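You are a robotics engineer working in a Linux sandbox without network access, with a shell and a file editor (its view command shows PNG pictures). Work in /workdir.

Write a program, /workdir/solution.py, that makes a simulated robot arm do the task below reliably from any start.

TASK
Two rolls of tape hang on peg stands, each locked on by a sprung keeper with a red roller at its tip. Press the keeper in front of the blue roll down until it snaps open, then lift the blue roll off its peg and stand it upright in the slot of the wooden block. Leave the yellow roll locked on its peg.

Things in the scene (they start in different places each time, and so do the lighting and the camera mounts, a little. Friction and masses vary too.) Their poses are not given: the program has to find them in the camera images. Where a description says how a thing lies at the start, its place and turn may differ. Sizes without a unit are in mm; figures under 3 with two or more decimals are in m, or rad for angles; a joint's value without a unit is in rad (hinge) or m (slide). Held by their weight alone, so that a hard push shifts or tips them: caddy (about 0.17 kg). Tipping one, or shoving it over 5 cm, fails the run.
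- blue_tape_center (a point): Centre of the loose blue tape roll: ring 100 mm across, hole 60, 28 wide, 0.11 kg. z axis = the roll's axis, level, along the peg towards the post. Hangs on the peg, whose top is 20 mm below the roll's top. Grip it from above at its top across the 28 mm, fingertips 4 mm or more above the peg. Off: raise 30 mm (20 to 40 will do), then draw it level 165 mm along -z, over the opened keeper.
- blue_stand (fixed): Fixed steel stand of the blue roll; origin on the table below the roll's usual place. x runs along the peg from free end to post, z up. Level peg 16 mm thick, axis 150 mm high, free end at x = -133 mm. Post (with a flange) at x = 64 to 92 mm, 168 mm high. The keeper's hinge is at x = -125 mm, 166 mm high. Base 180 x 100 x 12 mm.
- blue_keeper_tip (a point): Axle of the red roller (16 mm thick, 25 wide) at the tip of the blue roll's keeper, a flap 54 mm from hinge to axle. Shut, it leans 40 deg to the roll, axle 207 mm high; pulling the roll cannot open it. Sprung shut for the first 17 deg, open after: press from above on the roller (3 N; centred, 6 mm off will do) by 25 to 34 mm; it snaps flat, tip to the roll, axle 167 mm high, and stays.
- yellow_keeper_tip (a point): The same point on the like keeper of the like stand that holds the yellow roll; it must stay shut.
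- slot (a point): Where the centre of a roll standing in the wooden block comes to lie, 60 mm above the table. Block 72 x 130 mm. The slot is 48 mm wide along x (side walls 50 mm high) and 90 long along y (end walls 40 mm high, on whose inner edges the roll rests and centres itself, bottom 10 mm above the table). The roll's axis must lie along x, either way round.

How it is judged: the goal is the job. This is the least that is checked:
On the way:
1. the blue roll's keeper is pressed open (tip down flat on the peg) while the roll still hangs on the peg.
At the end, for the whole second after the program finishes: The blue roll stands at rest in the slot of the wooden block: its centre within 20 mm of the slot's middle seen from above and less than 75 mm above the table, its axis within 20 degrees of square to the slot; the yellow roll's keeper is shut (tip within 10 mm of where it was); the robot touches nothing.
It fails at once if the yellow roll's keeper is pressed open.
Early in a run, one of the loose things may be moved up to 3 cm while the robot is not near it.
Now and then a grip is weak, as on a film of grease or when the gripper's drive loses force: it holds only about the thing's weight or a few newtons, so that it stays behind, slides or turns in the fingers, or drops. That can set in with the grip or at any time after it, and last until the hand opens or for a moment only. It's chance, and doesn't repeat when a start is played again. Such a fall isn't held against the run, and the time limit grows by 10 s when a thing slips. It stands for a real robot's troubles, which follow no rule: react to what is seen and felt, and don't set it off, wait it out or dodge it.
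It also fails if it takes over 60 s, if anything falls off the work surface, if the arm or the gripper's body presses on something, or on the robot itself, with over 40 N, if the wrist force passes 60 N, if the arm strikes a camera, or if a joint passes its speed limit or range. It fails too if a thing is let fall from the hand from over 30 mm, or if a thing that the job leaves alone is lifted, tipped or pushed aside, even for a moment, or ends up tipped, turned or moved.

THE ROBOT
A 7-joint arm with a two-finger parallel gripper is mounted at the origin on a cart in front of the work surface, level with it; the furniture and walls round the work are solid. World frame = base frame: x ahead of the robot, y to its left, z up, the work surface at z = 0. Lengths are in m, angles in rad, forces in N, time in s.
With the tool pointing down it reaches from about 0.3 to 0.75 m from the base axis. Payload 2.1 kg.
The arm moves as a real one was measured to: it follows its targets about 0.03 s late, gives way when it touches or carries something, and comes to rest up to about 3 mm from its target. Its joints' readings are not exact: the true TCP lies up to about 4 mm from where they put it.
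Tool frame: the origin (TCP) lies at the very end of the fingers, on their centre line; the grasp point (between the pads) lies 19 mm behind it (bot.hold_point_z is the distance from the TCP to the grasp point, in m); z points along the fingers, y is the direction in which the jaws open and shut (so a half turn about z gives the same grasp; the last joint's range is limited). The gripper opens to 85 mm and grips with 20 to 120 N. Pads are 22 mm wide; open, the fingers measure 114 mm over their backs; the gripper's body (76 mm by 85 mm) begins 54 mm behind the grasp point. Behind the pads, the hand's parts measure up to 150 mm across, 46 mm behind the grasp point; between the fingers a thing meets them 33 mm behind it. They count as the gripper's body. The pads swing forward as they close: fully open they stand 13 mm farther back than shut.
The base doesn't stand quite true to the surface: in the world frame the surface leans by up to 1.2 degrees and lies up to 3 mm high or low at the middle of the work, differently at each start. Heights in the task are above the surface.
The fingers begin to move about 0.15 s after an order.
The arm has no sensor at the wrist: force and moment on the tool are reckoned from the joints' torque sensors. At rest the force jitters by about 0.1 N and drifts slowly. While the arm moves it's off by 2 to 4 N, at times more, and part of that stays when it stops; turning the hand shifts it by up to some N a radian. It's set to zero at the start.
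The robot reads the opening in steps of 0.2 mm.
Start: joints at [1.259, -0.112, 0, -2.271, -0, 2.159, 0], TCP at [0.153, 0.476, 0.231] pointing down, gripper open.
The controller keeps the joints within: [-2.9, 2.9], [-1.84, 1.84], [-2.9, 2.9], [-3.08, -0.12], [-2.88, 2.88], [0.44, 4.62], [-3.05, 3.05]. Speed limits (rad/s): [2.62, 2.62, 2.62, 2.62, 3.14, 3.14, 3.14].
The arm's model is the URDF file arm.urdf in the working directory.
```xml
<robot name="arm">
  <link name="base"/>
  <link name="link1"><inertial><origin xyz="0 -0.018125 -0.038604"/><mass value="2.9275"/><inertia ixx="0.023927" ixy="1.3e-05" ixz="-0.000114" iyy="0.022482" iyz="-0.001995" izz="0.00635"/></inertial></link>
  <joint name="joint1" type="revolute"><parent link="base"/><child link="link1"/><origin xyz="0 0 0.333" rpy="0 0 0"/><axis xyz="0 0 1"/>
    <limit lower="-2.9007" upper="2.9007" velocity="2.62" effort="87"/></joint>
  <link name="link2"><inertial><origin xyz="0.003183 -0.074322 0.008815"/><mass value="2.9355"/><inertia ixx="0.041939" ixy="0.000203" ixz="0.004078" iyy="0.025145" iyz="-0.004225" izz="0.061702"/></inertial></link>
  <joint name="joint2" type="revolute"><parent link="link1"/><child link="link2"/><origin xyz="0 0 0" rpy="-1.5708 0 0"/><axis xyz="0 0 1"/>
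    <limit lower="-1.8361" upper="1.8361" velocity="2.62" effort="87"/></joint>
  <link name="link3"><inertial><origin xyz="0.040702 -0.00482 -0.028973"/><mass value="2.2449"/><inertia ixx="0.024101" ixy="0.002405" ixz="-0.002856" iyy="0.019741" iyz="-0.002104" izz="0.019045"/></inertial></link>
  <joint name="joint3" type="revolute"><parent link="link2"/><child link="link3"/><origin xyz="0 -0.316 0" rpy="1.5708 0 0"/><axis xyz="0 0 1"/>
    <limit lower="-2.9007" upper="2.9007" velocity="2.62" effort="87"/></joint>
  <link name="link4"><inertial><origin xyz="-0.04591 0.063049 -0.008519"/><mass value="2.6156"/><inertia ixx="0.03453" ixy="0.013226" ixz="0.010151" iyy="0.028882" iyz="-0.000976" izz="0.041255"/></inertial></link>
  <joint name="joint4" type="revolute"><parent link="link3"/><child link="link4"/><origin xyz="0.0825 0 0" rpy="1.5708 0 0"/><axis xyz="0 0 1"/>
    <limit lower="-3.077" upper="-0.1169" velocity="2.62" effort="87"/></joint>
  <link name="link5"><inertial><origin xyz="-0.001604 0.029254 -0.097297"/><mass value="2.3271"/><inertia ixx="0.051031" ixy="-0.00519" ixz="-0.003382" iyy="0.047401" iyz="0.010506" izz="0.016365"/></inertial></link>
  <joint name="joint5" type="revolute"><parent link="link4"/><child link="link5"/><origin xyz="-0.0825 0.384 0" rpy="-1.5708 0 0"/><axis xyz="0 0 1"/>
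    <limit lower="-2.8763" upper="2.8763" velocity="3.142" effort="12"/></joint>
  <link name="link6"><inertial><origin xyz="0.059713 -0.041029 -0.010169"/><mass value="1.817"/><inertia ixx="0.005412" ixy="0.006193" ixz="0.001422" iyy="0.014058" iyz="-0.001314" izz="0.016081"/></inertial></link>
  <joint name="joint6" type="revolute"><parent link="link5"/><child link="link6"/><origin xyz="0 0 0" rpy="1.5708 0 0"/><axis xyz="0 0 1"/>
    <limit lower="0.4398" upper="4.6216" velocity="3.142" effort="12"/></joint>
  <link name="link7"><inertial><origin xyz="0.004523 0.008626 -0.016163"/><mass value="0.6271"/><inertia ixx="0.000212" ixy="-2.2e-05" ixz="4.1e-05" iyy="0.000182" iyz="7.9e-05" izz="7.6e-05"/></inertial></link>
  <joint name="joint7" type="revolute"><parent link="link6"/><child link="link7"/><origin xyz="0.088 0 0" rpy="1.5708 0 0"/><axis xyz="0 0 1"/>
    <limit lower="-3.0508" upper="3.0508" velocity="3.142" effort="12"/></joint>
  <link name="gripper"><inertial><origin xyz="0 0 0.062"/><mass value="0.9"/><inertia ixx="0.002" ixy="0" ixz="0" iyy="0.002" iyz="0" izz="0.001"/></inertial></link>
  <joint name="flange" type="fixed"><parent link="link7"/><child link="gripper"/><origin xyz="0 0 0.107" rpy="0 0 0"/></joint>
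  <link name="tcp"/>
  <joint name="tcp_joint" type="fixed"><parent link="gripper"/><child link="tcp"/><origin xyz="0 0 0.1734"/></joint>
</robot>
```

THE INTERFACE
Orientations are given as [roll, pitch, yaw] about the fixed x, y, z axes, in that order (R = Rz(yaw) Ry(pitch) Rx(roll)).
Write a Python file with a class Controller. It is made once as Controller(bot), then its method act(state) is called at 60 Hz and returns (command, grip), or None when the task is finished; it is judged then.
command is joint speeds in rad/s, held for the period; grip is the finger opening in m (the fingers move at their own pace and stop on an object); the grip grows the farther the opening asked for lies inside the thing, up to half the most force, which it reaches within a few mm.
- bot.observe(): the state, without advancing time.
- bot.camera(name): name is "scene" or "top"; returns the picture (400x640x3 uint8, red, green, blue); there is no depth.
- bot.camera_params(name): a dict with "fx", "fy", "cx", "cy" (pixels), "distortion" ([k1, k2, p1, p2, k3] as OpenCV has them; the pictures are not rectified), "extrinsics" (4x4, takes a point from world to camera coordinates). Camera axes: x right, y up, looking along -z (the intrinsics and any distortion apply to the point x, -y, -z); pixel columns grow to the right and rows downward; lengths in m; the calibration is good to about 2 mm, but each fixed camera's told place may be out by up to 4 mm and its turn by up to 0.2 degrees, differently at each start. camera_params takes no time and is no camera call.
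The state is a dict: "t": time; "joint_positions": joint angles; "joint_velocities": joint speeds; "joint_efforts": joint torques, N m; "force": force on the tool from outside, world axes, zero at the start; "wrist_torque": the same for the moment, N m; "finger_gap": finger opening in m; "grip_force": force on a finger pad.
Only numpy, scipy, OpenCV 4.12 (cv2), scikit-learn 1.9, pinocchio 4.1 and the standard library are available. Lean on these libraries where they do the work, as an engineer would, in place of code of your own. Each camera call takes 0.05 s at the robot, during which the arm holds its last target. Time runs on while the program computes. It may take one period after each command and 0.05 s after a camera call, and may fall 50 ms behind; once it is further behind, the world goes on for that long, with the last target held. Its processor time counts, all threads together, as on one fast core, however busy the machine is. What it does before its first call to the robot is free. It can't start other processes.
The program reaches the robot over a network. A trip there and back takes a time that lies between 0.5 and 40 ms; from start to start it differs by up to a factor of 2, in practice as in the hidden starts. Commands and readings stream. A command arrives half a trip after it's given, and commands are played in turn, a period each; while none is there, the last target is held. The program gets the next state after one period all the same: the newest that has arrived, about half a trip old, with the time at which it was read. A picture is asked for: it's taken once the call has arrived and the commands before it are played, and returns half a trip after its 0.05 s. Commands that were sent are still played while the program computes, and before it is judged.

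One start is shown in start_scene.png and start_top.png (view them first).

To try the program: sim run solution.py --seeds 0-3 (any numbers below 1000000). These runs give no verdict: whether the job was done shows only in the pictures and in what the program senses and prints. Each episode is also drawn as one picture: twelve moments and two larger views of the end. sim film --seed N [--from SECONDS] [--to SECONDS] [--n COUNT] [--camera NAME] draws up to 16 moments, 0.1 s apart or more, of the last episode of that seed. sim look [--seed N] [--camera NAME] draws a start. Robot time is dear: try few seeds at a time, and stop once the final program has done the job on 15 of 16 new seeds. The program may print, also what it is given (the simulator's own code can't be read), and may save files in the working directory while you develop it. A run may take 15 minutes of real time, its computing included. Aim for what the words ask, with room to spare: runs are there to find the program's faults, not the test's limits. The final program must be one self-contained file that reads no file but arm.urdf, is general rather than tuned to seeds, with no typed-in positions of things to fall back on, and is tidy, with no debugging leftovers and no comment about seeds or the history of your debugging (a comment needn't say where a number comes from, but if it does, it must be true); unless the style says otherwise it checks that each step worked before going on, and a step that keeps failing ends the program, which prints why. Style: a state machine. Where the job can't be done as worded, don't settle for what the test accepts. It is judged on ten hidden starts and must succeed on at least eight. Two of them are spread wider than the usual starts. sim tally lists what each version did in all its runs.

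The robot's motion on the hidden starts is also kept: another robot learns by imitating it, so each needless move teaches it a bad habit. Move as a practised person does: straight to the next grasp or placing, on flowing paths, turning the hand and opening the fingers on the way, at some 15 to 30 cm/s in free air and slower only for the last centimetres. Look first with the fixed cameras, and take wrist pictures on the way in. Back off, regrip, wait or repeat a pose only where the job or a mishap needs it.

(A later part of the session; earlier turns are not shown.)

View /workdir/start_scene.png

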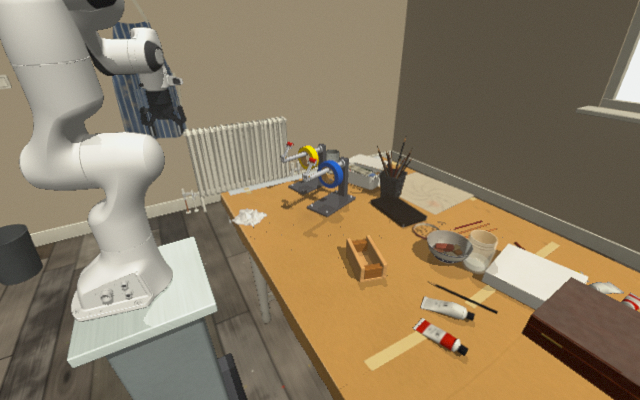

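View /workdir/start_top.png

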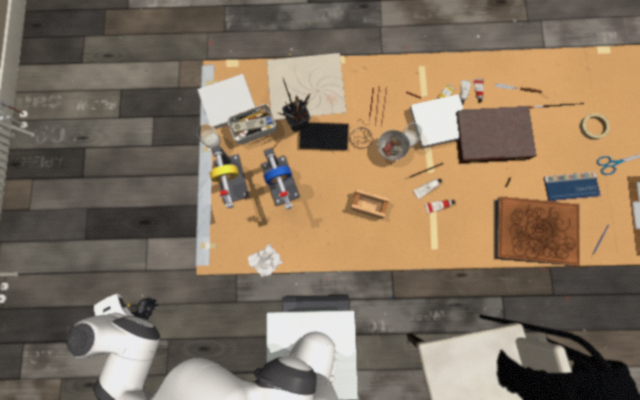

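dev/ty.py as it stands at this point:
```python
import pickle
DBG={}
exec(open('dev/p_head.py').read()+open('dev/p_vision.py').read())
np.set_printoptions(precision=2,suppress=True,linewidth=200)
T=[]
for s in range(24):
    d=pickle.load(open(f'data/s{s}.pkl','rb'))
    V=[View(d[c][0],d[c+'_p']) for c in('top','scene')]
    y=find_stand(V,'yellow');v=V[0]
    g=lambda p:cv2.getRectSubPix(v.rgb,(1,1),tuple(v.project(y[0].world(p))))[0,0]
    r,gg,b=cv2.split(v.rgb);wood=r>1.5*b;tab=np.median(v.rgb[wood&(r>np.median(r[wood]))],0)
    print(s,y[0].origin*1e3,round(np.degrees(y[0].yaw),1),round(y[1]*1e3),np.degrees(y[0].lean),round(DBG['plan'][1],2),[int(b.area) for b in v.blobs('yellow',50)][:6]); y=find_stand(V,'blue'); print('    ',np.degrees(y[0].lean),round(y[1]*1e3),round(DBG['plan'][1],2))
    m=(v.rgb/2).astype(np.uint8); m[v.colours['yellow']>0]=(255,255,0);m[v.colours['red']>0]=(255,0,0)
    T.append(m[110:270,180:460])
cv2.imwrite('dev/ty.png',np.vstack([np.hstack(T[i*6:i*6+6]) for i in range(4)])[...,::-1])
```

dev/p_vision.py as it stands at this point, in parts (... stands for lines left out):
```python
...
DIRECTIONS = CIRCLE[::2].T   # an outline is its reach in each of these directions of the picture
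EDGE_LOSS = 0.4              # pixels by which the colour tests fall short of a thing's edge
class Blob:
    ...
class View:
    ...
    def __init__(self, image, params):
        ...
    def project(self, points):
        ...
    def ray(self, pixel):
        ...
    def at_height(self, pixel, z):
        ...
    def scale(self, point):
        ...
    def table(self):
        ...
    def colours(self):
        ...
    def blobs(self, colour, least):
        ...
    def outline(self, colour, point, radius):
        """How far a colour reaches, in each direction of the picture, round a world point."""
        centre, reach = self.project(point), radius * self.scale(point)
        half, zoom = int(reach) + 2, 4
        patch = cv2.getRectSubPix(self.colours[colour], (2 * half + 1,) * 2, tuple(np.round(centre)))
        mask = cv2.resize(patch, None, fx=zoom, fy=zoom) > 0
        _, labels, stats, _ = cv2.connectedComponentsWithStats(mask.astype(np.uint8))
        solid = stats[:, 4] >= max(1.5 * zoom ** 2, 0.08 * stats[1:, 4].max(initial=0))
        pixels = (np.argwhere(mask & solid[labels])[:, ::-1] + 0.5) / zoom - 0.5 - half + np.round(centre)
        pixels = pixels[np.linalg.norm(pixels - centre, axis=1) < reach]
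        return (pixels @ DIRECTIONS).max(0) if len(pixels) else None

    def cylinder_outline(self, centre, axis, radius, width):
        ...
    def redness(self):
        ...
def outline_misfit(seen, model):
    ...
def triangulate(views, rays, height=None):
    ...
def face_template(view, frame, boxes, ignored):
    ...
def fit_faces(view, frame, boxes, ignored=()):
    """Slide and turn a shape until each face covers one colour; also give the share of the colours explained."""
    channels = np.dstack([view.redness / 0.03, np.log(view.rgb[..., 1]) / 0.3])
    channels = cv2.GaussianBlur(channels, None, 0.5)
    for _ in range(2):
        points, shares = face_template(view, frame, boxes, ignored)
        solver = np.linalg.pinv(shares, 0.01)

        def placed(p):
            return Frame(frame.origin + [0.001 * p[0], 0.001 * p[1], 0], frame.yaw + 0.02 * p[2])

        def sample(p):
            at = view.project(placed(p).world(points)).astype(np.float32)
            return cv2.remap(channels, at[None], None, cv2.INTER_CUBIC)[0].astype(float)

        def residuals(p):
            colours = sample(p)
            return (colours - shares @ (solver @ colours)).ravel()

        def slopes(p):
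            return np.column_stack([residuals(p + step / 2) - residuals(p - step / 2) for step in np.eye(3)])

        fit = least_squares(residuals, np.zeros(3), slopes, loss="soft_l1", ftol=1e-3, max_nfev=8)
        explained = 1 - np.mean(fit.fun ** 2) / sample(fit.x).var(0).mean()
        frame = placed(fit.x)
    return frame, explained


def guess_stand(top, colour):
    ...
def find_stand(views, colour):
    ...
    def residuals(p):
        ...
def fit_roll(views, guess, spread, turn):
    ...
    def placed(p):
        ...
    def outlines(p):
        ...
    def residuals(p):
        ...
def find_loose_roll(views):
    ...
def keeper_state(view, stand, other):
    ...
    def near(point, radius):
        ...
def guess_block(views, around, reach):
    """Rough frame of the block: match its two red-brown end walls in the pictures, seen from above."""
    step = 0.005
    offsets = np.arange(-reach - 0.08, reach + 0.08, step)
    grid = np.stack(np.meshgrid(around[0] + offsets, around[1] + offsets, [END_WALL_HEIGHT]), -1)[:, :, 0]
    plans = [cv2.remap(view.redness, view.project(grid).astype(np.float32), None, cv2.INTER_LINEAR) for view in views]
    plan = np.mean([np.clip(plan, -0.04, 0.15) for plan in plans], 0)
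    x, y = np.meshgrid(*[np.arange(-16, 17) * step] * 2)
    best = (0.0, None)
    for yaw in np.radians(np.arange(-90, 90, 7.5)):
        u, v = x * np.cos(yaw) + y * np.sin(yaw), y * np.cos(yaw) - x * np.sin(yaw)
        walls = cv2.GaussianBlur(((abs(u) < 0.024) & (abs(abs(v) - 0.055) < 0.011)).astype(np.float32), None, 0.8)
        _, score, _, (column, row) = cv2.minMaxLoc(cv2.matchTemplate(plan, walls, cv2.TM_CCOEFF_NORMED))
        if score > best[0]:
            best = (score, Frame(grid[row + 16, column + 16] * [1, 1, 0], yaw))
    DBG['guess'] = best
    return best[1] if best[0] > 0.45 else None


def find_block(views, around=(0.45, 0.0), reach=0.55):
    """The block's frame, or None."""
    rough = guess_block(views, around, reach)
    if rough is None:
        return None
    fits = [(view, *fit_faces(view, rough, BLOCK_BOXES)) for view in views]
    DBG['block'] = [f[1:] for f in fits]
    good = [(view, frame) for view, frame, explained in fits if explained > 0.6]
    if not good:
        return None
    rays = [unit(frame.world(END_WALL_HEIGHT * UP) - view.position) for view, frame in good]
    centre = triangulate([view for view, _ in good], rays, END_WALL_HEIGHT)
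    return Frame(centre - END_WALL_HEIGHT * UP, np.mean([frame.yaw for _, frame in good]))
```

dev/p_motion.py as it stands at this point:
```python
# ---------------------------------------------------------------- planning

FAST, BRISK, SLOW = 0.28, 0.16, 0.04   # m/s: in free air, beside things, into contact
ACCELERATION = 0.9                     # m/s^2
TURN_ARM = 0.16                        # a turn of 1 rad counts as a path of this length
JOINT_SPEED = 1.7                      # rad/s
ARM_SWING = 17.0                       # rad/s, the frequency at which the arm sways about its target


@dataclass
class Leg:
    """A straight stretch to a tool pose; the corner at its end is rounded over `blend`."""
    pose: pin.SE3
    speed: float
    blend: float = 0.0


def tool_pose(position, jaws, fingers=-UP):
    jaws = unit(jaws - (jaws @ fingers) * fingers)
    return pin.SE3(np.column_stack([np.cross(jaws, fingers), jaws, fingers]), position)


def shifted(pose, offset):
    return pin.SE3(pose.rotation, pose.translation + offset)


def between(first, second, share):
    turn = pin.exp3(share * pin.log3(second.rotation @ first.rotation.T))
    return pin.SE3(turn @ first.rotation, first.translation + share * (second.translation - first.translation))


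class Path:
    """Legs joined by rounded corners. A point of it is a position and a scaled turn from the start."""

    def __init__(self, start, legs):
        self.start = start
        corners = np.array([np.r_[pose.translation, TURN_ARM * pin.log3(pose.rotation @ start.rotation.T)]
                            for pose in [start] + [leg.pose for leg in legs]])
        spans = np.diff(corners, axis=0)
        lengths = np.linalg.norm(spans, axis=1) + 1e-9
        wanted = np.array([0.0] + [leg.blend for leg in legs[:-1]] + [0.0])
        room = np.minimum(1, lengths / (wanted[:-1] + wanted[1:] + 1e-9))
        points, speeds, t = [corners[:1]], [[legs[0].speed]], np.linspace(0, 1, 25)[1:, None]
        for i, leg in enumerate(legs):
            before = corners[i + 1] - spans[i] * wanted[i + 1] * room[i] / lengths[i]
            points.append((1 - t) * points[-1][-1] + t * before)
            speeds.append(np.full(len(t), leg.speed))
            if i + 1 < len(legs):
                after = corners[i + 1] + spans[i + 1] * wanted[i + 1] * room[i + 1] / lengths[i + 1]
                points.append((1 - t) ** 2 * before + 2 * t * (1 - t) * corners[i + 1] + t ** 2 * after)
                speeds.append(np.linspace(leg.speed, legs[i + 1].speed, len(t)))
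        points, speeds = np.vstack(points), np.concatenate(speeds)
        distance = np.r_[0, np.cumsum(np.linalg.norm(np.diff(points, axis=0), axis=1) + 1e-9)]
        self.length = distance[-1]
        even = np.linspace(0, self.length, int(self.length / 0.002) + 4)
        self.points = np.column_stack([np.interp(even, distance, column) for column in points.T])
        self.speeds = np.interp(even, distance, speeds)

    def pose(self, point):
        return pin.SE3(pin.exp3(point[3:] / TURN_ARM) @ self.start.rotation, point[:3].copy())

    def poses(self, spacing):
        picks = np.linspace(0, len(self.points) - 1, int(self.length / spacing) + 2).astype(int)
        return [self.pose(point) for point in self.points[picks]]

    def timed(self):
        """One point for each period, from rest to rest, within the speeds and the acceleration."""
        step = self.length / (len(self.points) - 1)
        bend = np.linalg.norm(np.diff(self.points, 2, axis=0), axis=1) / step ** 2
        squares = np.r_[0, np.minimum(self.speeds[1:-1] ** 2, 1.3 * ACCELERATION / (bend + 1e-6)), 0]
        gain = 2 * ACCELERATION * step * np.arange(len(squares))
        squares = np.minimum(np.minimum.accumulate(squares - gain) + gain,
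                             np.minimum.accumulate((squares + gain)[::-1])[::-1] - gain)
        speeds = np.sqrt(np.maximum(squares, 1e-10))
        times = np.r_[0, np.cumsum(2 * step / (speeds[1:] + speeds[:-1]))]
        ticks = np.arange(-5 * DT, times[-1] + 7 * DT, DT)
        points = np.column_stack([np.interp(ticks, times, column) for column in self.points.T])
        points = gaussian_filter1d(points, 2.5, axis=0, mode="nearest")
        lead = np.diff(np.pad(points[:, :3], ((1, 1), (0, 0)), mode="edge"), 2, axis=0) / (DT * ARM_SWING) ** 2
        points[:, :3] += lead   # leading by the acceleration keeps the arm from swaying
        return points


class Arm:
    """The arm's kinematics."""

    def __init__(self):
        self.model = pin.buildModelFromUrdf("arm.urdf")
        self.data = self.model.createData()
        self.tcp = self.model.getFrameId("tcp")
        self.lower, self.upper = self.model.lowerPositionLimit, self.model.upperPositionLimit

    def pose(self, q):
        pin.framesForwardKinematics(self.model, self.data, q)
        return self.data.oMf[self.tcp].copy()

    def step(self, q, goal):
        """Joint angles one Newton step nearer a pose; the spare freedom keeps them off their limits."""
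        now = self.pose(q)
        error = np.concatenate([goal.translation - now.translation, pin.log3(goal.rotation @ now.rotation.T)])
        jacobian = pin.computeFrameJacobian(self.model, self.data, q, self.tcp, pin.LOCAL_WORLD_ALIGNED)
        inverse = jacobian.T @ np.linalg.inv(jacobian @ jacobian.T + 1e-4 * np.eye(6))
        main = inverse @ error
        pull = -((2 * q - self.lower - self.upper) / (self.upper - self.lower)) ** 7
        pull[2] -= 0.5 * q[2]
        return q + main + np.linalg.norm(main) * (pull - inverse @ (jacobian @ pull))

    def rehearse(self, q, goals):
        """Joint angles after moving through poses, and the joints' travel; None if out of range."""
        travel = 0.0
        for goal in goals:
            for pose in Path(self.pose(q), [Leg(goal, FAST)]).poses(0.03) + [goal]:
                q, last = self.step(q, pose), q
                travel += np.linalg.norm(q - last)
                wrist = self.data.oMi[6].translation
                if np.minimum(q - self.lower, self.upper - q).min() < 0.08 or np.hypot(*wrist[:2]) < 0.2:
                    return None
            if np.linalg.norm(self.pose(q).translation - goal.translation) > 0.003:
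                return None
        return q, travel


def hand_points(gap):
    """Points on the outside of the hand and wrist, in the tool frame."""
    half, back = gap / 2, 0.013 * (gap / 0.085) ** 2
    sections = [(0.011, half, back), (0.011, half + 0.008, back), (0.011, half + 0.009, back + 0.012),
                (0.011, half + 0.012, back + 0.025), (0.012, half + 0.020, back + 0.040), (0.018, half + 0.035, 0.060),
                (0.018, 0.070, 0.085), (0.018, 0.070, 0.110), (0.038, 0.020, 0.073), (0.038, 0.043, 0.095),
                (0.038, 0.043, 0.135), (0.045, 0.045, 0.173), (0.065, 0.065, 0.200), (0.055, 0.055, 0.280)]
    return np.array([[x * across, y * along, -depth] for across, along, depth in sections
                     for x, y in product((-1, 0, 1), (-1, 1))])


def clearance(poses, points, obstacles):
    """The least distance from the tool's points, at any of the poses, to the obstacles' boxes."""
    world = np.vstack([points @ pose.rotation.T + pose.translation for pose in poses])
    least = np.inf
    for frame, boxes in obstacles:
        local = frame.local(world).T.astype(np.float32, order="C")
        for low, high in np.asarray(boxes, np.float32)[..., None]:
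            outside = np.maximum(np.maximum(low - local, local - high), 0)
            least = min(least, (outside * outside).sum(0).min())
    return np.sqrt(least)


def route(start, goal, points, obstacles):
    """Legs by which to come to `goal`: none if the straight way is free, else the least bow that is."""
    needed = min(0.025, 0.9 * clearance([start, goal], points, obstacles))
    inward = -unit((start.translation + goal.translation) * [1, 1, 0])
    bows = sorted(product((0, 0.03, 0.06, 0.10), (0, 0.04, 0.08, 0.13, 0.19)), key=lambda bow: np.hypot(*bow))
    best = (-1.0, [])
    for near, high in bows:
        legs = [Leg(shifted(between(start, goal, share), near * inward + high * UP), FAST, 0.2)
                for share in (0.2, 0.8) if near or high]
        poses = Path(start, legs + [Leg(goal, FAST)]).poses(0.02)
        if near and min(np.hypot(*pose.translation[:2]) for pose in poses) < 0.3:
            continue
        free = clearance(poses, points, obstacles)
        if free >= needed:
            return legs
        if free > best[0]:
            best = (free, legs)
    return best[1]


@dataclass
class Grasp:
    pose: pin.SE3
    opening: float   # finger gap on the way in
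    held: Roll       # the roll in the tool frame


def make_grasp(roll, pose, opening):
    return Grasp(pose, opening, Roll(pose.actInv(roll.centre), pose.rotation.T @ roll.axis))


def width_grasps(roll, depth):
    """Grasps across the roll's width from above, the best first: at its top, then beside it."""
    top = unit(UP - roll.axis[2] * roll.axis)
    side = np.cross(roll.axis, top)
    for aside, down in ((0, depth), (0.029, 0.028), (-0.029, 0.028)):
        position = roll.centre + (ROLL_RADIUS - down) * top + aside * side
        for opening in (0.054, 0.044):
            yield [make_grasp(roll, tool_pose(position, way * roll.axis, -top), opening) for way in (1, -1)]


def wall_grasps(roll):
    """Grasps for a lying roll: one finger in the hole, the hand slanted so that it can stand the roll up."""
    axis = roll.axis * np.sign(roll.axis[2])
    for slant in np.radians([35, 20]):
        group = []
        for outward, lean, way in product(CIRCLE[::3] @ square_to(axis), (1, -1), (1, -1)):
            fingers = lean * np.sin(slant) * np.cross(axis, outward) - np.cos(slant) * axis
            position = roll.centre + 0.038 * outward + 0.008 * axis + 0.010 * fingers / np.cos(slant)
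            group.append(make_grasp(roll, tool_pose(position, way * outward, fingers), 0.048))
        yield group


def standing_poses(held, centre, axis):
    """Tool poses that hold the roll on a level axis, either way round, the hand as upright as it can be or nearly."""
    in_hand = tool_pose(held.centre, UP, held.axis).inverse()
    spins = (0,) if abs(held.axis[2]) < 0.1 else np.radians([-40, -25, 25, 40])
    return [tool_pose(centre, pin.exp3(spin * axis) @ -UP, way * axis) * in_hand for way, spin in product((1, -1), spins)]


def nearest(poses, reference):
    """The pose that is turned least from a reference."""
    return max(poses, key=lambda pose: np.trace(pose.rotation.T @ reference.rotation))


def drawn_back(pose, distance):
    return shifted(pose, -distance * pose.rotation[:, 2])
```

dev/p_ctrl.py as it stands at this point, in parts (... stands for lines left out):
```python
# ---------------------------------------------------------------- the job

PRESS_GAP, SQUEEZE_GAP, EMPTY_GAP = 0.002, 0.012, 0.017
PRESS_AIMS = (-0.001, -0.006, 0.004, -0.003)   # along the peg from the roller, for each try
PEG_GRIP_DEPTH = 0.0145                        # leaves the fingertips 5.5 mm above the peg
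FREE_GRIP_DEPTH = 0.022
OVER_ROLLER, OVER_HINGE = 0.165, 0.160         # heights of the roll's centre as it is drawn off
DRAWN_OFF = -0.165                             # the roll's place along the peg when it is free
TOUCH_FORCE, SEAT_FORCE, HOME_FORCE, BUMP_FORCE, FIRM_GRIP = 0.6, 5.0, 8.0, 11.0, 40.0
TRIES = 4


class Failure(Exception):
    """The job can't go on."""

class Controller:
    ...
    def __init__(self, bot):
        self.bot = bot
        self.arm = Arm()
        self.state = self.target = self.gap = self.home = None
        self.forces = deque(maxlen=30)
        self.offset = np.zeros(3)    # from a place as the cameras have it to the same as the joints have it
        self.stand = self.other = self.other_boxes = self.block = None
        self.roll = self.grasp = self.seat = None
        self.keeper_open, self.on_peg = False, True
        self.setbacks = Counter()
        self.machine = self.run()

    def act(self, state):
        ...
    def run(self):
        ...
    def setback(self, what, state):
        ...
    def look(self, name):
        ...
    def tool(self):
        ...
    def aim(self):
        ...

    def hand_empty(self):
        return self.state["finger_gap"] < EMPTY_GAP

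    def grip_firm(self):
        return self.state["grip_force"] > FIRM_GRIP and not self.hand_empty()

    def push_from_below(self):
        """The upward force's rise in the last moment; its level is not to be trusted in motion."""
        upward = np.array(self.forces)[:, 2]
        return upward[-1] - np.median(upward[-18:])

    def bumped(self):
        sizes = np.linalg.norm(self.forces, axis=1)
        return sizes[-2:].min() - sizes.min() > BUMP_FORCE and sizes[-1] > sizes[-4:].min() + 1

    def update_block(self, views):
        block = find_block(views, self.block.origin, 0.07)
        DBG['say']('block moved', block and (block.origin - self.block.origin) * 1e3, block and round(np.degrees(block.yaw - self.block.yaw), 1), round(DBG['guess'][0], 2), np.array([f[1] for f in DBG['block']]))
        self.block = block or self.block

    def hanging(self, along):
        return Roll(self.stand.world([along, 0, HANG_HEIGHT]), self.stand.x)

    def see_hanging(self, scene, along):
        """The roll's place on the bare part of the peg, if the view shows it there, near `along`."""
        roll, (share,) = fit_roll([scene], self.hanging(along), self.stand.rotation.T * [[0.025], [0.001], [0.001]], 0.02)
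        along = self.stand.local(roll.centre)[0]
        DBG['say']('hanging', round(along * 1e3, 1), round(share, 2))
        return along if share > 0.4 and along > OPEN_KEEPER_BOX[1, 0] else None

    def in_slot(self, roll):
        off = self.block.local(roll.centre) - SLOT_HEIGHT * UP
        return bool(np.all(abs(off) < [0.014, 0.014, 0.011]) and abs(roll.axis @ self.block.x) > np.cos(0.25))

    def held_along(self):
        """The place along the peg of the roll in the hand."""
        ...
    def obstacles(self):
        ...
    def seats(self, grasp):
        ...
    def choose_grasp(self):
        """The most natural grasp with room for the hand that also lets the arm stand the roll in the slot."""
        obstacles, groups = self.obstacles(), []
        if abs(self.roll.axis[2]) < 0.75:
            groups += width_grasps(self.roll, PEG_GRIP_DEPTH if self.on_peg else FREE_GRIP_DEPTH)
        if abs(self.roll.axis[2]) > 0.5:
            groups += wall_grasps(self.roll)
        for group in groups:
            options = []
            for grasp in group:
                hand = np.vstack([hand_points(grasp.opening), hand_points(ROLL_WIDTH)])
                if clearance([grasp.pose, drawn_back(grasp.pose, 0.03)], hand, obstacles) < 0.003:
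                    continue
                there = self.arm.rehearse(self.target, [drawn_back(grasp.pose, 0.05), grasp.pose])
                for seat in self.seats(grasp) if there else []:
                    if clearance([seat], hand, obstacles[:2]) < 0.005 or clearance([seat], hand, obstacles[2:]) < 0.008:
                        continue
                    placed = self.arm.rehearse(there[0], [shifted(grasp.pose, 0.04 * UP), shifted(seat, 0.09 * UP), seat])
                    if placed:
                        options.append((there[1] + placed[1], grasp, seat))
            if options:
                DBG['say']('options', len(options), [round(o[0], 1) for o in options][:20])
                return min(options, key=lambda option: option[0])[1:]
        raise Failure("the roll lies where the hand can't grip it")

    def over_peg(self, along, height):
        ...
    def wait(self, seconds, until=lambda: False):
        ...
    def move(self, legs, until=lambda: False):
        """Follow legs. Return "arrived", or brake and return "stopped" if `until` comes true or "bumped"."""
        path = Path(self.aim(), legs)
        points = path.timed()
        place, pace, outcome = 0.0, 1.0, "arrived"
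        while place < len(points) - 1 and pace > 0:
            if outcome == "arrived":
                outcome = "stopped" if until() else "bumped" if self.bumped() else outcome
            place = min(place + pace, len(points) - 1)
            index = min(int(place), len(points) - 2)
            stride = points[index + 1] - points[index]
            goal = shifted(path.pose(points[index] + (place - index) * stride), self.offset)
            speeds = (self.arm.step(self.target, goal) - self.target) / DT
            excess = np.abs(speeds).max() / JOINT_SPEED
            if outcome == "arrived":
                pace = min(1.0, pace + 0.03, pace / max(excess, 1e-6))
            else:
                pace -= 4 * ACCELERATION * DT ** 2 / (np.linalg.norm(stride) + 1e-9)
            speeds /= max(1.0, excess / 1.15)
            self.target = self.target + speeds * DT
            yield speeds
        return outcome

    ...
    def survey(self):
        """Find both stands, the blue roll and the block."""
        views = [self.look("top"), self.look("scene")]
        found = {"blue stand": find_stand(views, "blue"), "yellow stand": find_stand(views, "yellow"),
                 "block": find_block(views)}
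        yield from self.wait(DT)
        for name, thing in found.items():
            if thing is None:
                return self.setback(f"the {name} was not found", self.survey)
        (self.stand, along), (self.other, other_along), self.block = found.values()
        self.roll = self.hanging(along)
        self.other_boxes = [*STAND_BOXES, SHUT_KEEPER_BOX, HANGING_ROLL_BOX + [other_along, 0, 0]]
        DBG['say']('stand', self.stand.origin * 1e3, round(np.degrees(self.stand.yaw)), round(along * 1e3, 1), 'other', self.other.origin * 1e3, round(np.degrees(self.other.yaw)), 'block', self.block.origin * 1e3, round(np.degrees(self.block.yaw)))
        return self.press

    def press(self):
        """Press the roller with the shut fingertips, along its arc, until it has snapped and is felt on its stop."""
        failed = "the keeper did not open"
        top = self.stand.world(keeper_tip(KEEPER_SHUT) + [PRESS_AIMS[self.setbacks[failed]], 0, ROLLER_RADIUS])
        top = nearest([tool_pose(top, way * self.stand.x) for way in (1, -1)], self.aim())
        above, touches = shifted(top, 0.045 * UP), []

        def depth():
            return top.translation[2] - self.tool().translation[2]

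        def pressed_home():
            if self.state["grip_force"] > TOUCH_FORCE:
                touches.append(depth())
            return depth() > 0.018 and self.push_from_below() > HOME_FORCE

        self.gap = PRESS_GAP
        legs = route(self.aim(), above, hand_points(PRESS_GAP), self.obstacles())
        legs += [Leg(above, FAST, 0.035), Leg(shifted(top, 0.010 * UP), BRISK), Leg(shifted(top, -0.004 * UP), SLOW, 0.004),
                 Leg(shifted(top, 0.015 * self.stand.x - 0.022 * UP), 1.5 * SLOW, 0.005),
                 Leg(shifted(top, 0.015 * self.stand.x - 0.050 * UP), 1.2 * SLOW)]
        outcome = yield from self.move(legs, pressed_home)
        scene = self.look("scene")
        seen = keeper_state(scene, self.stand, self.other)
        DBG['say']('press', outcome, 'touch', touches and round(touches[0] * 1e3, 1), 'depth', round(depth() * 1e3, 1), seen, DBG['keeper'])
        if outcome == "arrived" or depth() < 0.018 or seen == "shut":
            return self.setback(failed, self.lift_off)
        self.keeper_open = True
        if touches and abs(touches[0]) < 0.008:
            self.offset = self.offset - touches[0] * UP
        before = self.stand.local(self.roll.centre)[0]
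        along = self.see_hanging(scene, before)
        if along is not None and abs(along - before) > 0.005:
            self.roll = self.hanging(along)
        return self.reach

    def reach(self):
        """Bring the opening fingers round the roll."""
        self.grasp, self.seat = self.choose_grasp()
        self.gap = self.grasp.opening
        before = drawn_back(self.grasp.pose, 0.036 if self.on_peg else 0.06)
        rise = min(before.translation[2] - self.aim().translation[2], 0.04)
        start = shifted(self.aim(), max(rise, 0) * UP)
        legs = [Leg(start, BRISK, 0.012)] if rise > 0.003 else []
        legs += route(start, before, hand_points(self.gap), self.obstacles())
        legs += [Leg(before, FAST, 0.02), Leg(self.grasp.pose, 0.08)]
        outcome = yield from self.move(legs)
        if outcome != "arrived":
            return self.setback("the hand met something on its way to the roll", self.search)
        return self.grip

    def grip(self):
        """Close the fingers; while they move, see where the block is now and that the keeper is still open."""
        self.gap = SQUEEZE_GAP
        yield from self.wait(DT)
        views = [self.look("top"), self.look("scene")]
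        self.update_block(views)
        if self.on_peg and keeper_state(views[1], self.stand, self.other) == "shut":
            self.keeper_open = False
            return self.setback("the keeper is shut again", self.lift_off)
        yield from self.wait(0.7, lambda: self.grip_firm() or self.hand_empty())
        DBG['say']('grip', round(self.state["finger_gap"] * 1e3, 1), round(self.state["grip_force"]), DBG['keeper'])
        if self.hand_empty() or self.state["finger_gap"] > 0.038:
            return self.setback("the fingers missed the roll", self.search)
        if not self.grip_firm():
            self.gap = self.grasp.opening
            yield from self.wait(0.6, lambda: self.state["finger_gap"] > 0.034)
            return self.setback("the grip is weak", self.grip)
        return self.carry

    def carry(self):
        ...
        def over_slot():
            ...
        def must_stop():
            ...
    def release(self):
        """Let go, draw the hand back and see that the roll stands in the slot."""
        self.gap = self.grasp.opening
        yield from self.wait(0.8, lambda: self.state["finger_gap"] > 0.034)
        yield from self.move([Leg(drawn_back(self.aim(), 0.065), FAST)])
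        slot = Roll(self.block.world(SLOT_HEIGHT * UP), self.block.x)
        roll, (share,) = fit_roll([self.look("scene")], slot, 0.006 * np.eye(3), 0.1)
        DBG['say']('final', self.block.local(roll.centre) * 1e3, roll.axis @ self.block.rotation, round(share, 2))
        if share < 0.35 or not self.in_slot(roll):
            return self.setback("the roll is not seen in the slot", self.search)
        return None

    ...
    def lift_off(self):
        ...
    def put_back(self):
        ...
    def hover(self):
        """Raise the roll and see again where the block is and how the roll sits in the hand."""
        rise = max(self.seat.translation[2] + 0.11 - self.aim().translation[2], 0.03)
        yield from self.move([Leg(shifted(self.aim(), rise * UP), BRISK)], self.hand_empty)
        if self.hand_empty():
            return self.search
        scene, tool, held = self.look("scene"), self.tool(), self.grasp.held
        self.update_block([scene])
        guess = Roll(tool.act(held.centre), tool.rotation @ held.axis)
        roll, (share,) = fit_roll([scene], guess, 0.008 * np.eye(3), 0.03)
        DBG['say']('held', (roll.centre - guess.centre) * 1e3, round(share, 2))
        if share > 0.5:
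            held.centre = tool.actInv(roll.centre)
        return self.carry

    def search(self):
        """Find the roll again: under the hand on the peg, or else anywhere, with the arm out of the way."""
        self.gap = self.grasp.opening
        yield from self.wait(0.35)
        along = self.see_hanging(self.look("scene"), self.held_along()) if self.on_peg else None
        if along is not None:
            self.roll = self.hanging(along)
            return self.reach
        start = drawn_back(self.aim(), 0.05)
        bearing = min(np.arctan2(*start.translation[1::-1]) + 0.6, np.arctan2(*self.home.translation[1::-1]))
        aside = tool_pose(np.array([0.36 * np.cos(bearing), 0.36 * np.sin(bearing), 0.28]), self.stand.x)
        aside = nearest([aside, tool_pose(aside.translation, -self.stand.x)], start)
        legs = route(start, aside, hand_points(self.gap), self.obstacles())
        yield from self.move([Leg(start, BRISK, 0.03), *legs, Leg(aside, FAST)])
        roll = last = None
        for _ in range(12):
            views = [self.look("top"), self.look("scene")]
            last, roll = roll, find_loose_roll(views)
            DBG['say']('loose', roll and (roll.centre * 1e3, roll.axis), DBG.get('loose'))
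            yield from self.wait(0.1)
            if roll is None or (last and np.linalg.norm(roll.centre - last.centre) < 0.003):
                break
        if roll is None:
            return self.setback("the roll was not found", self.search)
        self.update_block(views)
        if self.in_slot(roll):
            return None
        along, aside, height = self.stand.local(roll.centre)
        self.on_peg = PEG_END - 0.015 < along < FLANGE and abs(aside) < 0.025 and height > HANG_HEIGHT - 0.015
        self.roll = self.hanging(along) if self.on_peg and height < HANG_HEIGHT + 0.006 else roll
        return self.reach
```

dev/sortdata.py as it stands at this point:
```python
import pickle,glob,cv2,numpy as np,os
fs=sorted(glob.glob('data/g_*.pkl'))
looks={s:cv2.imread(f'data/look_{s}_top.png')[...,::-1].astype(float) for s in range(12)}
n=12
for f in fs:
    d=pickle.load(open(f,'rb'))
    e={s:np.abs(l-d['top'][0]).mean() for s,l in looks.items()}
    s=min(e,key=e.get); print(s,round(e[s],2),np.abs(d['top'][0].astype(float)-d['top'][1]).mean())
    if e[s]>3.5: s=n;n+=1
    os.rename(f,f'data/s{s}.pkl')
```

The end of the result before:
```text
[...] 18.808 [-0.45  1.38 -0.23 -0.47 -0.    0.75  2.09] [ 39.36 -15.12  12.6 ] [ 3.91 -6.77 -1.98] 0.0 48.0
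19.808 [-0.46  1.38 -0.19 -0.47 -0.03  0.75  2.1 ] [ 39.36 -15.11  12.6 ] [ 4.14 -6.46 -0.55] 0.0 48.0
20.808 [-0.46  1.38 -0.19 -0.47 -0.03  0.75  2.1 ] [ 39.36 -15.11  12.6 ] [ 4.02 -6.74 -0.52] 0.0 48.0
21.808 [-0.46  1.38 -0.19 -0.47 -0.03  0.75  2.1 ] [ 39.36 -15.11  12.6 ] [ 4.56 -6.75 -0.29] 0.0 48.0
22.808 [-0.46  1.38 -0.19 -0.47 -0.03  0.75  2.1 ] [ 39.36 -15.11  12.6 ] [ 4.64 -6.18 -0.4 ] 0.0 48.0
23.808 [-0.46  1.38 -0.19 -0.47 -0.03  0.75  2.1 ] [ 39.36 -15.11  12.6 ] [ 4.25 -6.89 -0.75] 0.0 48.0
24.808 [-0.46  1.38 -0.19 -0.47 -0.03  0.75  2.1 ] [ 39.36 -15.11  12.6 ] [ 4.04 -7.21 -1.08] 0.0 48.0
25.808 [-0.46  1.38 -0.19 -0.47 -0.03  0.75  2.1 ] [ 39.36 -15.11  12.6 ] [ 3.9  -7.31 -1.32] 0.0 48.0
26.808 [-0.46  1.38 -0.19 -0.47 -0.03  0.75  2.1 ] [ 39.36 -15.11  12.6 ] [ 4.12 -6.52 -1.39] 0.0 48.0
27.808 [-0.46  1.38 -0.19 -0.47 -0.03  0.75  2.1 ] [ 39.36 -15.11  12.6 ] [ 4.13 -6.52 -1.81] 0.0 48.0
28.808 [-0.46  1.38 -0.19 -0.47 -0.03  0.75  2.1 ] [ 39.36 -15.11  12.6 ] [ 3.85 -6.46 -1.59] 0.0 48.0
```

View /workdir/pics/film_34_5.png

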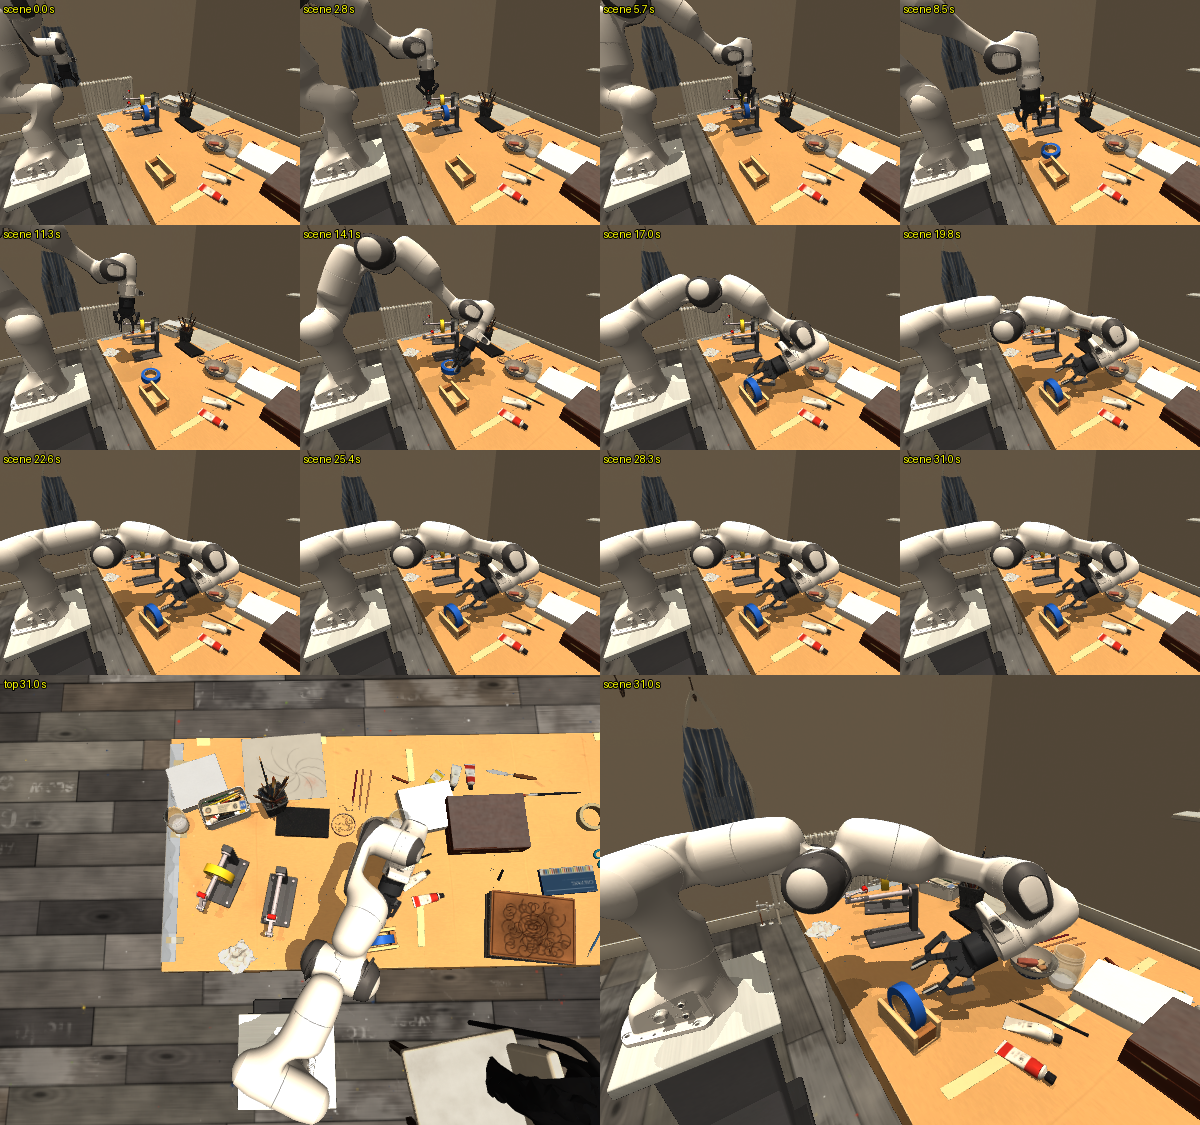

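```bash
cd /workdir; mv data/run_* data/old; for s in 0 1 2 3 4 5 6 12 19; do p=$(sim film --seed $s --from 0 --to 7.5 --n 16 --camera top| awk '{print $2}'); cp $p dev/ft_$s.png; done; python3 - <<'E'
import cv2,numpy as np
rows=[]
for s in (0,1,2,3,4,5,6,12,19):
    im=cv2.imread(f'dev/ft_{s}.png');H,W=im.shape[:2];h,w=H//4,W//4
    if s==0:print(im.shape)
    T=[im[i//4*h:i//4*h+h,i%4*w:i%4*w+w][int(h*.42):int(h*.7),int(w*.5):int(w*.74)] for i in range(16)]
    rows.append(np.hstack([T[0]]+[cv2.convertScaleAbs(cv2.absdiff(t,T[0]),alpha=3) for t in T[1:]]))
cv2.imwrite('dev/mv.png',cv2.resize(np.vstack(rows),None,fx=1900/rows[0].shape[1],fy=1900/rows[0].shape[1]))
E
```

View /workdir/dev/mv.png

```text
(900, 1200, 3)
```

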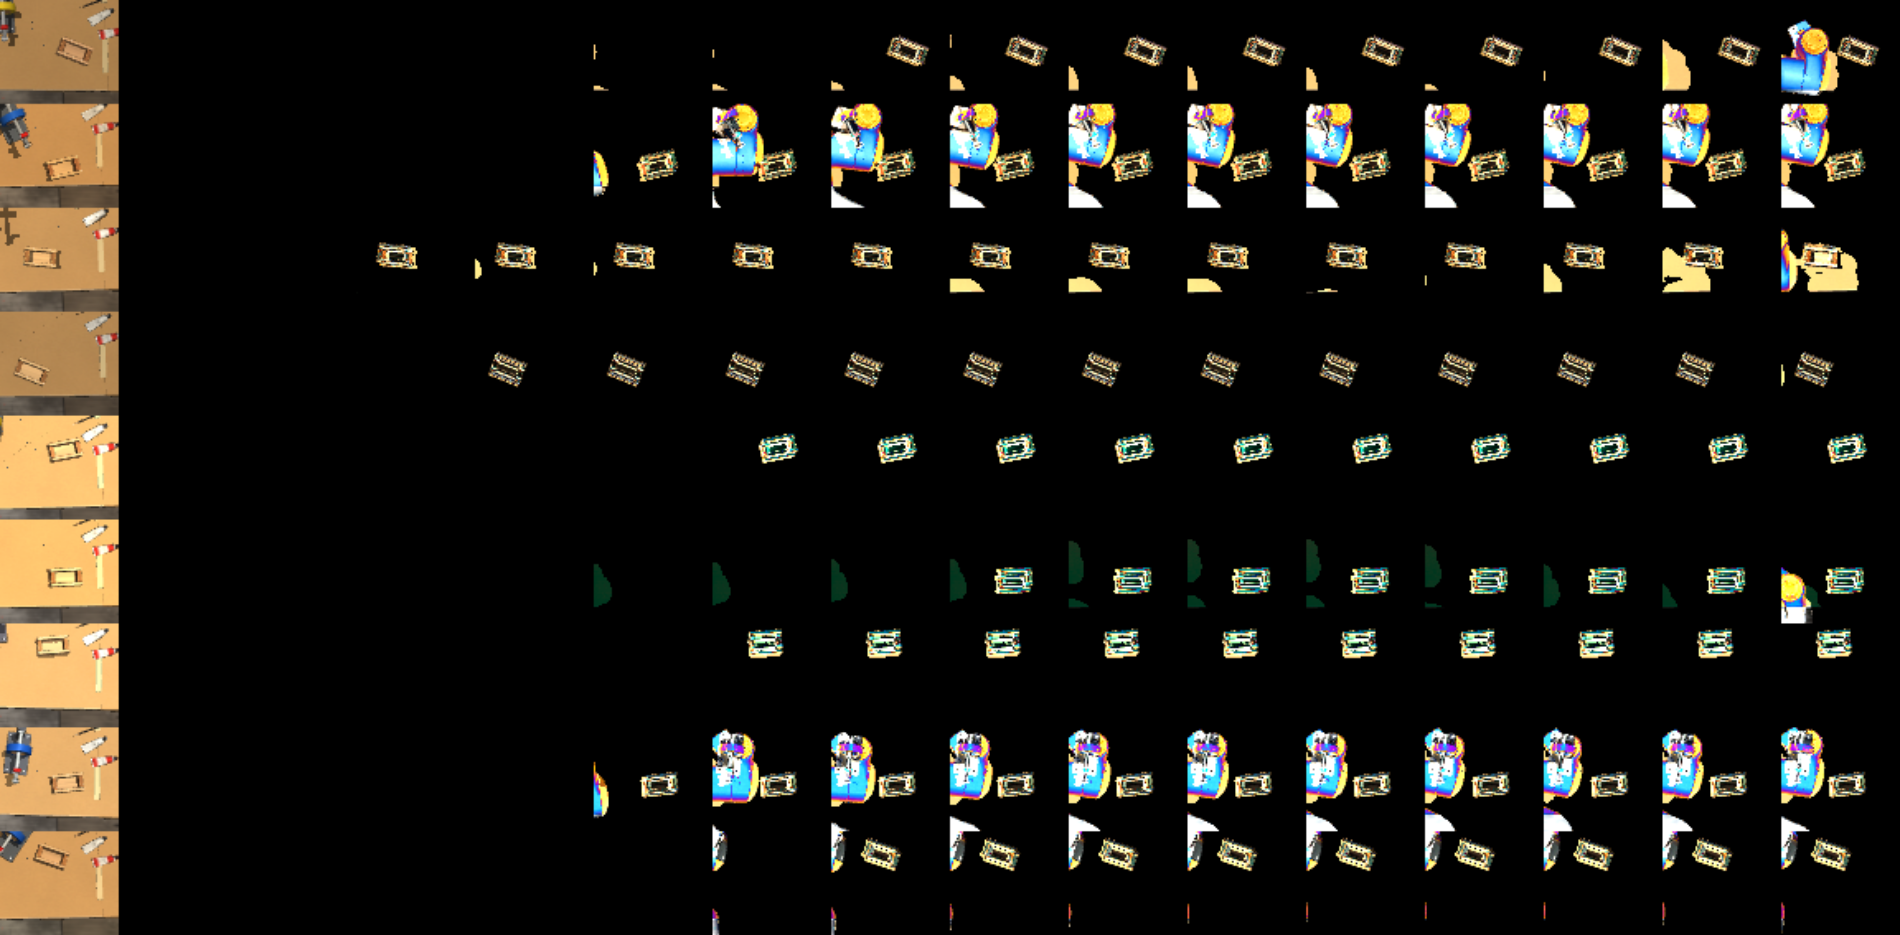

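```bash
cd /workdir; python3 - <<'E'
s=open('dev/p_vision.py').read()
a=s.index('def find_block')
s=s[:a]+'''def sight_block(views, around, reach):
    """The block's frame as each view has it, taking the table to be at height 0; None if one fails to show it."""
    rough = guess_block(views, around, reach)
    if rough is None:
        return None
    frames, explained = zip(*[fit_faces(view, rough, BLOCK_BOXES) for view in views])
    DBG['block'] = list(zip(frames, explained))
    return frames if min(explained) > 0.55 else None


def find_block(views):
    """The block's frame, anywhere within reach, and how far from that the last view puts it; or None."""
    frames = sight_block(views, (0.45, 0.0), 0.55)
    if frames is None:
        return None
    rays = [unit(frame.world(END_WALL_HEIGHT * UP) - view.position) for view, frame in zip(views, frames)]
    origin = triangulate(views, rays, END_WALL_HEIGHT) - END_WALL_HEIGHT * UP
    return Frame(origin, np.mean([frame.yaw for frame in frames])), frames[-1].origin - origin


'''
s=s.replace("0.08 * stats","0.15 * stats").replace("return best[1] if best[0] > 0.45 else None","return best[1] if best[0] > 0.35 else None")
s=s.replace("    for _ in range(2):\n        points, shares","    for _ in range(4):\n        points, shares").replace("        frame = placed(fit.x)\n","        frame = placed(fit.x)\n        if np.abs(fit.x).max() < 2:\n            break\n")
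open('dev/p_vision.py','w').write(s)

m=open('dev/p_motion.py').read()
m=m.replace("JOINT_SPEED = 1.7 ","JOINT_SPEED = 1.5 ")
m=m.replace('''        """Joint angles after moving through poses, and the joints' travel; None if out of range."""
        travel = 0.0''','''        """Joint angles after moving through poses, and the effort: joint travel and reaching far. None if it can't."""
        effort = 0.0''')
m=m.replace('''                travel += np.linalg.norm(q - last)
                wrist = self.data.oMi[6].translation
                if np.minimum(q - self.lower, self.upper - q).min() < 0.08 or np.hypot(*wrist[:2]) < 0.2:
                    return None
''','''                effort += np.linalg.norm(q - last)
                wrist = np.hypot(*self.data.oMi[6].translation[:2])
                if np.minimum(q - self.lower, self.upper - q).min() < 0.06 or q[3] > STRETCHED_ELBOW or wrist < 0.17:
                    return None
            effort += 5 * max(wrist - 0.55, 0)
''').replace("return q, travel","return q, effort")
m=m.replace("ARM_SWING =","STRETCHED_ELBOW = -0.75                # angle of joint 4 beyond which the arm is too near full stretch\nARM_SWING =")
open('dev/p_motion.py','w').write(m)

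c=open('dev/p_ctrl.py').read()
c=c.replace("0.002, 0.012, 0.017","0.002, 0.010, 0.015").replace("0.6, 5.0, 8.0,","0.6, 5.0, 7.5,")
c=c.replace("self.other_boxes = self.block = None","self.other_boxes = self.block = self.block_error = None")
a=c.index('    def push_from_below');b=c.index('    def hanging(')
c=c[:a]+'''    def push_from_below(self):
        """The upward force's rise in the last half second; its level is not to be trusted in motion."""
        upward = np.array(self.forces)[:, 2]
        return upward[-1] - np.sort(upward)[len(upward) // 4]

    def bumped(self):
        sizes = np.linalg.norm(self.forces, axis=1)
        return sizes[-2:].min() - sizes.min() > BUMP_FORCE

    def update_block(self, scene):
        """Follow the block, should it have been moved; the scene camera sees it past the arm."""
        frames = sight_block([scene], self.block.origin, 0.07)
        DBG['say']('block moved', frames and (frames[0].origin - self.block_error - self.block.origin) * 1e3, frames and round(np.degrees(frames[0].yaw - self.block.yaw), 1), round(DBG['guess'][0], 2), np.array([f[1] for f in DBG['block']]))
        if frames is not None:
            self.block = Frame(frames[0].origin - self.block_error, frames[0].yaw)

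'''+c[b:]
a=c.index('    def see_hanging');b=c.index('    def in_slot')
c=c[:a]+'''    def see_hanging(self, scene):
        """The roll's place on the bare part of the peg, or None if the view does not show it there."""
        roll, (share,) = fit_roll([scene], self.hanging(0.0), self.stand.rotation.T * [[0.035], [0.001], [0.001]], 0.02)
        along = self.stand.local(roll.centre)[0]
        DBG['say']('hanging', round(along * 1e3, 1), round(share, 2))
        return along if share > 0.45 and along > OPEN_KEEPER_BOX[1, 0] else None

'''+c[b:]
c=c.replace("(self.other, other_along), self.block = found","(self.other, other_along), (self.block, self.block_error) = found")
c=c.replace('''        before = self.stand.local(self.roll.centre)[0]
        along = self.see_hanging(scene, before)
        if along is not None and abs(along - before) > 0.005:''','''        along = self.see_hanging(scene)
        if along is not None and abs(along - self.stand.local(self.roll.centre)[0]) > 0.006:''')
c=c.replace('self.see_hanging(self.look("scene"), self.held_along())','self.see_hanging(self.look("scene"))')
c=c.replace('''        views = [self.look("top"), self.look("scene")]
        self.update_block(views)
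        if self.on_peg and keeper_state(views[1],''','''        scene = self.look("scene")
        self.update_block(scene)
        if self.on_peg and keeper_state(scene,''')
c=c.replace("self.update_block([scene])","self.update_block(scene)").replace("self.update_block(views)","self.update_block(views[1])")
c=c.replace("[shifted(grasp.pose, 0.04 * UP), shifted(seat, 0.09 * UP), seat])","[shifted(grasp.pose, 0.04 * UP), shifted(seat, 0.09 * UP), seat,\n                                                          drawn_back(seat, RETREAT)])")
c=c.replace("drawn_back(self.aim(), 0.065)","drawn_back(self.aim(), RETREAT)")
c=c.replace("DRAWN_OFF = -0.165 ","RETREAT = 0.06                                 # how far the hand draws back from the roll it has let go\nDRAWN_OFF = -0.165 ")
c=c.replace('''        place, pace, outcome = 0.0, 1.0, "arrived"
        while place < len(points) - 1 and pace > 0:
            if outcome == "arrived":
                outcome = "stopped" if until() else "bumped" if self.bumped() else outcome
''','''        place, pace, outcome = 0.0, 1.0, "arrived"
        self.forces = deque([self.forces[-1]], self.forces.maxlen)
        while place < len(points) - 1 and pace > 0:
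            if outcome == "arrived":
                outcome = "stopped" if until() else "blocked" if self.bumped() or pace < 0.1 else outcome
''').replace('''Return "arrived", or brake and return "stopped" if `until` comes true or "bumped".''','''Return "arrived"; or brake and return "stopped" when `until` says so, or "blocked".''')
c=c.replace('''            speeds = (self.arm.step(self.target, goal) - self.target) / DT
''','''            angles = np.clip(self.arm.step(self.target, goal), self.arm.lower + 0.03, self.arm.upper - 0.03)
            speeds = (angles - self.target) / DT
''')
c=c.replace('''        outcome = yield from self.move(legs)
        if outcome != "arrived":
            return self.setback("the hand met something on its way to the roll", self.search)
''','''
        def almost_there():
            return np.linalg.norm(self.tool().translation - self.grasp.pose.translation) < 0.007

        outcome = yield from self.move(legs, lambda: almost_there() and self.push_from_below() > SEAT_FORCE)
        if outcome != "arrived":
            if not almost_there():
                return self.setback("the hand met something on its way to the roll", self.search)
            self.offset = self.offset + (self.tool().translation[2] + 0.004 - self.grasp.pose.translation[2]) * UP
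            yield from self.move([Leg(self.grasp.pose, SLOW)])
''')
c=c.replace('''"""Bring the opening fingers round the roll."""''','''"""Bring the opening fingers round the roll; if their tips meet the peg or the table, ease them off it."""''')
c=c.replace("DBG['say']('options', len(options), [round(o[0], 1) for o in options][:20])","DBG['say']('options', len(options), np.sort([o[0] for o in options])[:4], 'group', groups.index(group) if 0 else [g is group for g in groups].index(True))")
open('dev/p_ctrl.py','w').write(c)
E
cat > dev/tb.py <<'E'
import pickle,time,glob
DBG={}
exec(open('dev/p_head.py').read()+open('dev/p_vision.py').read())
np.set_printoptions(precision=1,suppress=True,linewidth=200)
for s in range(24):
    d=pickle.load(open(f'data/s{s}.pkl','rb'))
    V=[View(d[c][0],d[c+'_p']) for c in('top','scene')]
    b,e=find_block(V);ex=[x[1] for x in DBG['block']]
    v=View(d['scene'][1],d['scene_p']);t=time.process_time()
    f=sight_block([v],b.origin+[.02,-.02,0],.07);t=time.process_time()-t
    print(s,'%.2f %.2f'%tuple(ex),e*1e3,'rough',(DBG['guess'][1].origin-e-b.origin)*1e3,'%.2f'%DBG['guess'][0],'fit',f and (f[0].origin-e-b.origin)*1e3,f and '%.1f'%np.degrees(f[0].yaw-b.yaw),'%.2f t %.3f'%(DBG['block'][0][1],t))
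E
OMP_NUM_THREADS=1 python3 dev/tb.py
```

```text
0 0.94 0.92 [-1.9 -1.   0.7] rough [ 1.9 -4.   0. ] 0.74 fit [-0.1  0.1  0. ] -0.2 0.91 t 0.048
1 0.95 0.89 [ 1.9 -3.6  1.5] rough [ 3.1 -6.4  0. ] 0.74 fit [-0.  -0.6  0. ] -0.2 0.88 t 0.062
2 0.87 0.84 [-4.5 -2.4  1.3] rough [-0.5 -7.6  0. ] 0.69 fit [-0. -0.  0.] -0.2 0.84 t 0.041
3 0.96 0.87 [-1.9 -2.7  1.2] rough [-3.1 -7.3  0. ] 0.71 fit [0. 0. 0.] 0.1 0.87 t 0.035
4 0.92 0.92 [ 3.7  1.4 -1.1] rough [ 6.3 -1.4  0. ] 0.72 fit [ 0.1 -0.1  0. ] 0.1 0.92 t 0.049
5 0.96 0.91 [-0.5 -4.7  2.2] rough [  0.5 -10.3   0. ] 0.72 fit [ 0.1 -0.8  0. ] 0.2 0.91 t 0.060
6 0.95 0.86 [ 2.7  3.1 -1.6] rough [ 2.3 -8.1  0. ] 0.72 fit [-0.2  0.3  0. ] -0.3 0.86 t 0.065
7 0.91 0.90 [-4.4 -5.2  2.7] rough [-0.6 -9.8  0. ] 0.59 fit [-0.1 -0.3  0. ] -0.2 0.91 t 0.046
8 0.97 0.94 [ 2.5  0.5 -0.4] rough [ 2.5 -5.5  0. ] 0.61 fit [ 0.  -0.1  0. ] -0.0 0.94 t 0.046
9 0.84 0.84 [-1.4  1.1 -0.3] rough [ -3.6 -11.1   0. ] 0.63 fit [-0.1 -0.3  0. ] -0.1 0.84 t 0.054
10 0.69 0.85 [ 0.6 -1.9  0.8] rough [-0.6 -8.1  0. ] 0.77 fit [-0.2 -0.3  0. ] -0.0 0.86 t 0.057
11 0.85 0.81 [-1.  -1.9  0.9] rough [ 1.  -3.1  0. ] 0.80 fit [ 0.1 -0.5  0. ] -0.2 0.81 t 0.057
12 0.96 0.89 [ 0.2 -1.9  0.9] rough [-0.2 -8.1  0. ] 0.77 fit [0.  0.1 0. ] 0.1 0.89 t 0.092
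13 0.95 0.87 [-1.4  0.7 -0.1] rough [ -3.6 -10.7   0. ] 0.71 fit [-0.1 -0.   0. ] -0.2 0.87 t 0.051
14 0.96 0.88 [ 0.9 -0.3  0. ] rough [ 4.1 -4.7  0. ] 0.71 fit [-0.  -0.1  0. ] -0.2 0.89 t 0.046
15 0.96 0.85 [-2.3 -7.6  3.3] rough [ -2.7 -12.4   0. ] 0.68 fit [-0.4 -1.4  0. ] -0.4 0.86 t 0.050
16 0.92 0.87 [ 1.5 -1.4  0.4] rough [-1.5 -8.6  0. ] 0.70 fit [-0.  -0.1  0. ] -0.2 0.87 t 0.045
17 0.94 0.86 [ 4.3  5.6 -2.7] rough [ 5.7 -5.6  0. ] 0.72 fit [-0.   0.2  0. ] -0.3 0.86 t 0.054
18 0.97 0.89 [-2.  -6.2  3. ] rough [-3.  -3.8  0. ] 0.73 fit [-0. -0.  0.] -0.2 0.89 t 0.044
19 0.95 0.78 [-7.4 -7.8  3.9] rough [-2.6 -7.2  0. ] 0.71 fit [-0.3 -0.7  0. ] -0.3 0.79 t 0.043
20 0.87 0.88 [ 1.3  3.9 -2. ] rough [-1.3 -8.9  0. ] 0.78 fit [ 0.1 -0.   0. ] -0.0 0.88 t 0.061
21 0.93 0.89 [ 1.5  3.5 -1.6] rough [ 3.5 -8.5  0. ] 0.68 fit [ 0.  -0.1  0. ] 0.2 0.89 t 0.040
22 0.94 0.90 [-2.2 -1.1  0.8] rough [ 2.2 -3.9  0. ] 0.75 fit [ 0.  -0.1  0. ] -0.1 0.90 t 0.049
23 0.89 0.83 [ 2.   5.6 -2.4] rough [-2.  -5.6  0. ] 0.64 fit [-0. -0.  0.] -0.2 0.83 t 0.036
```

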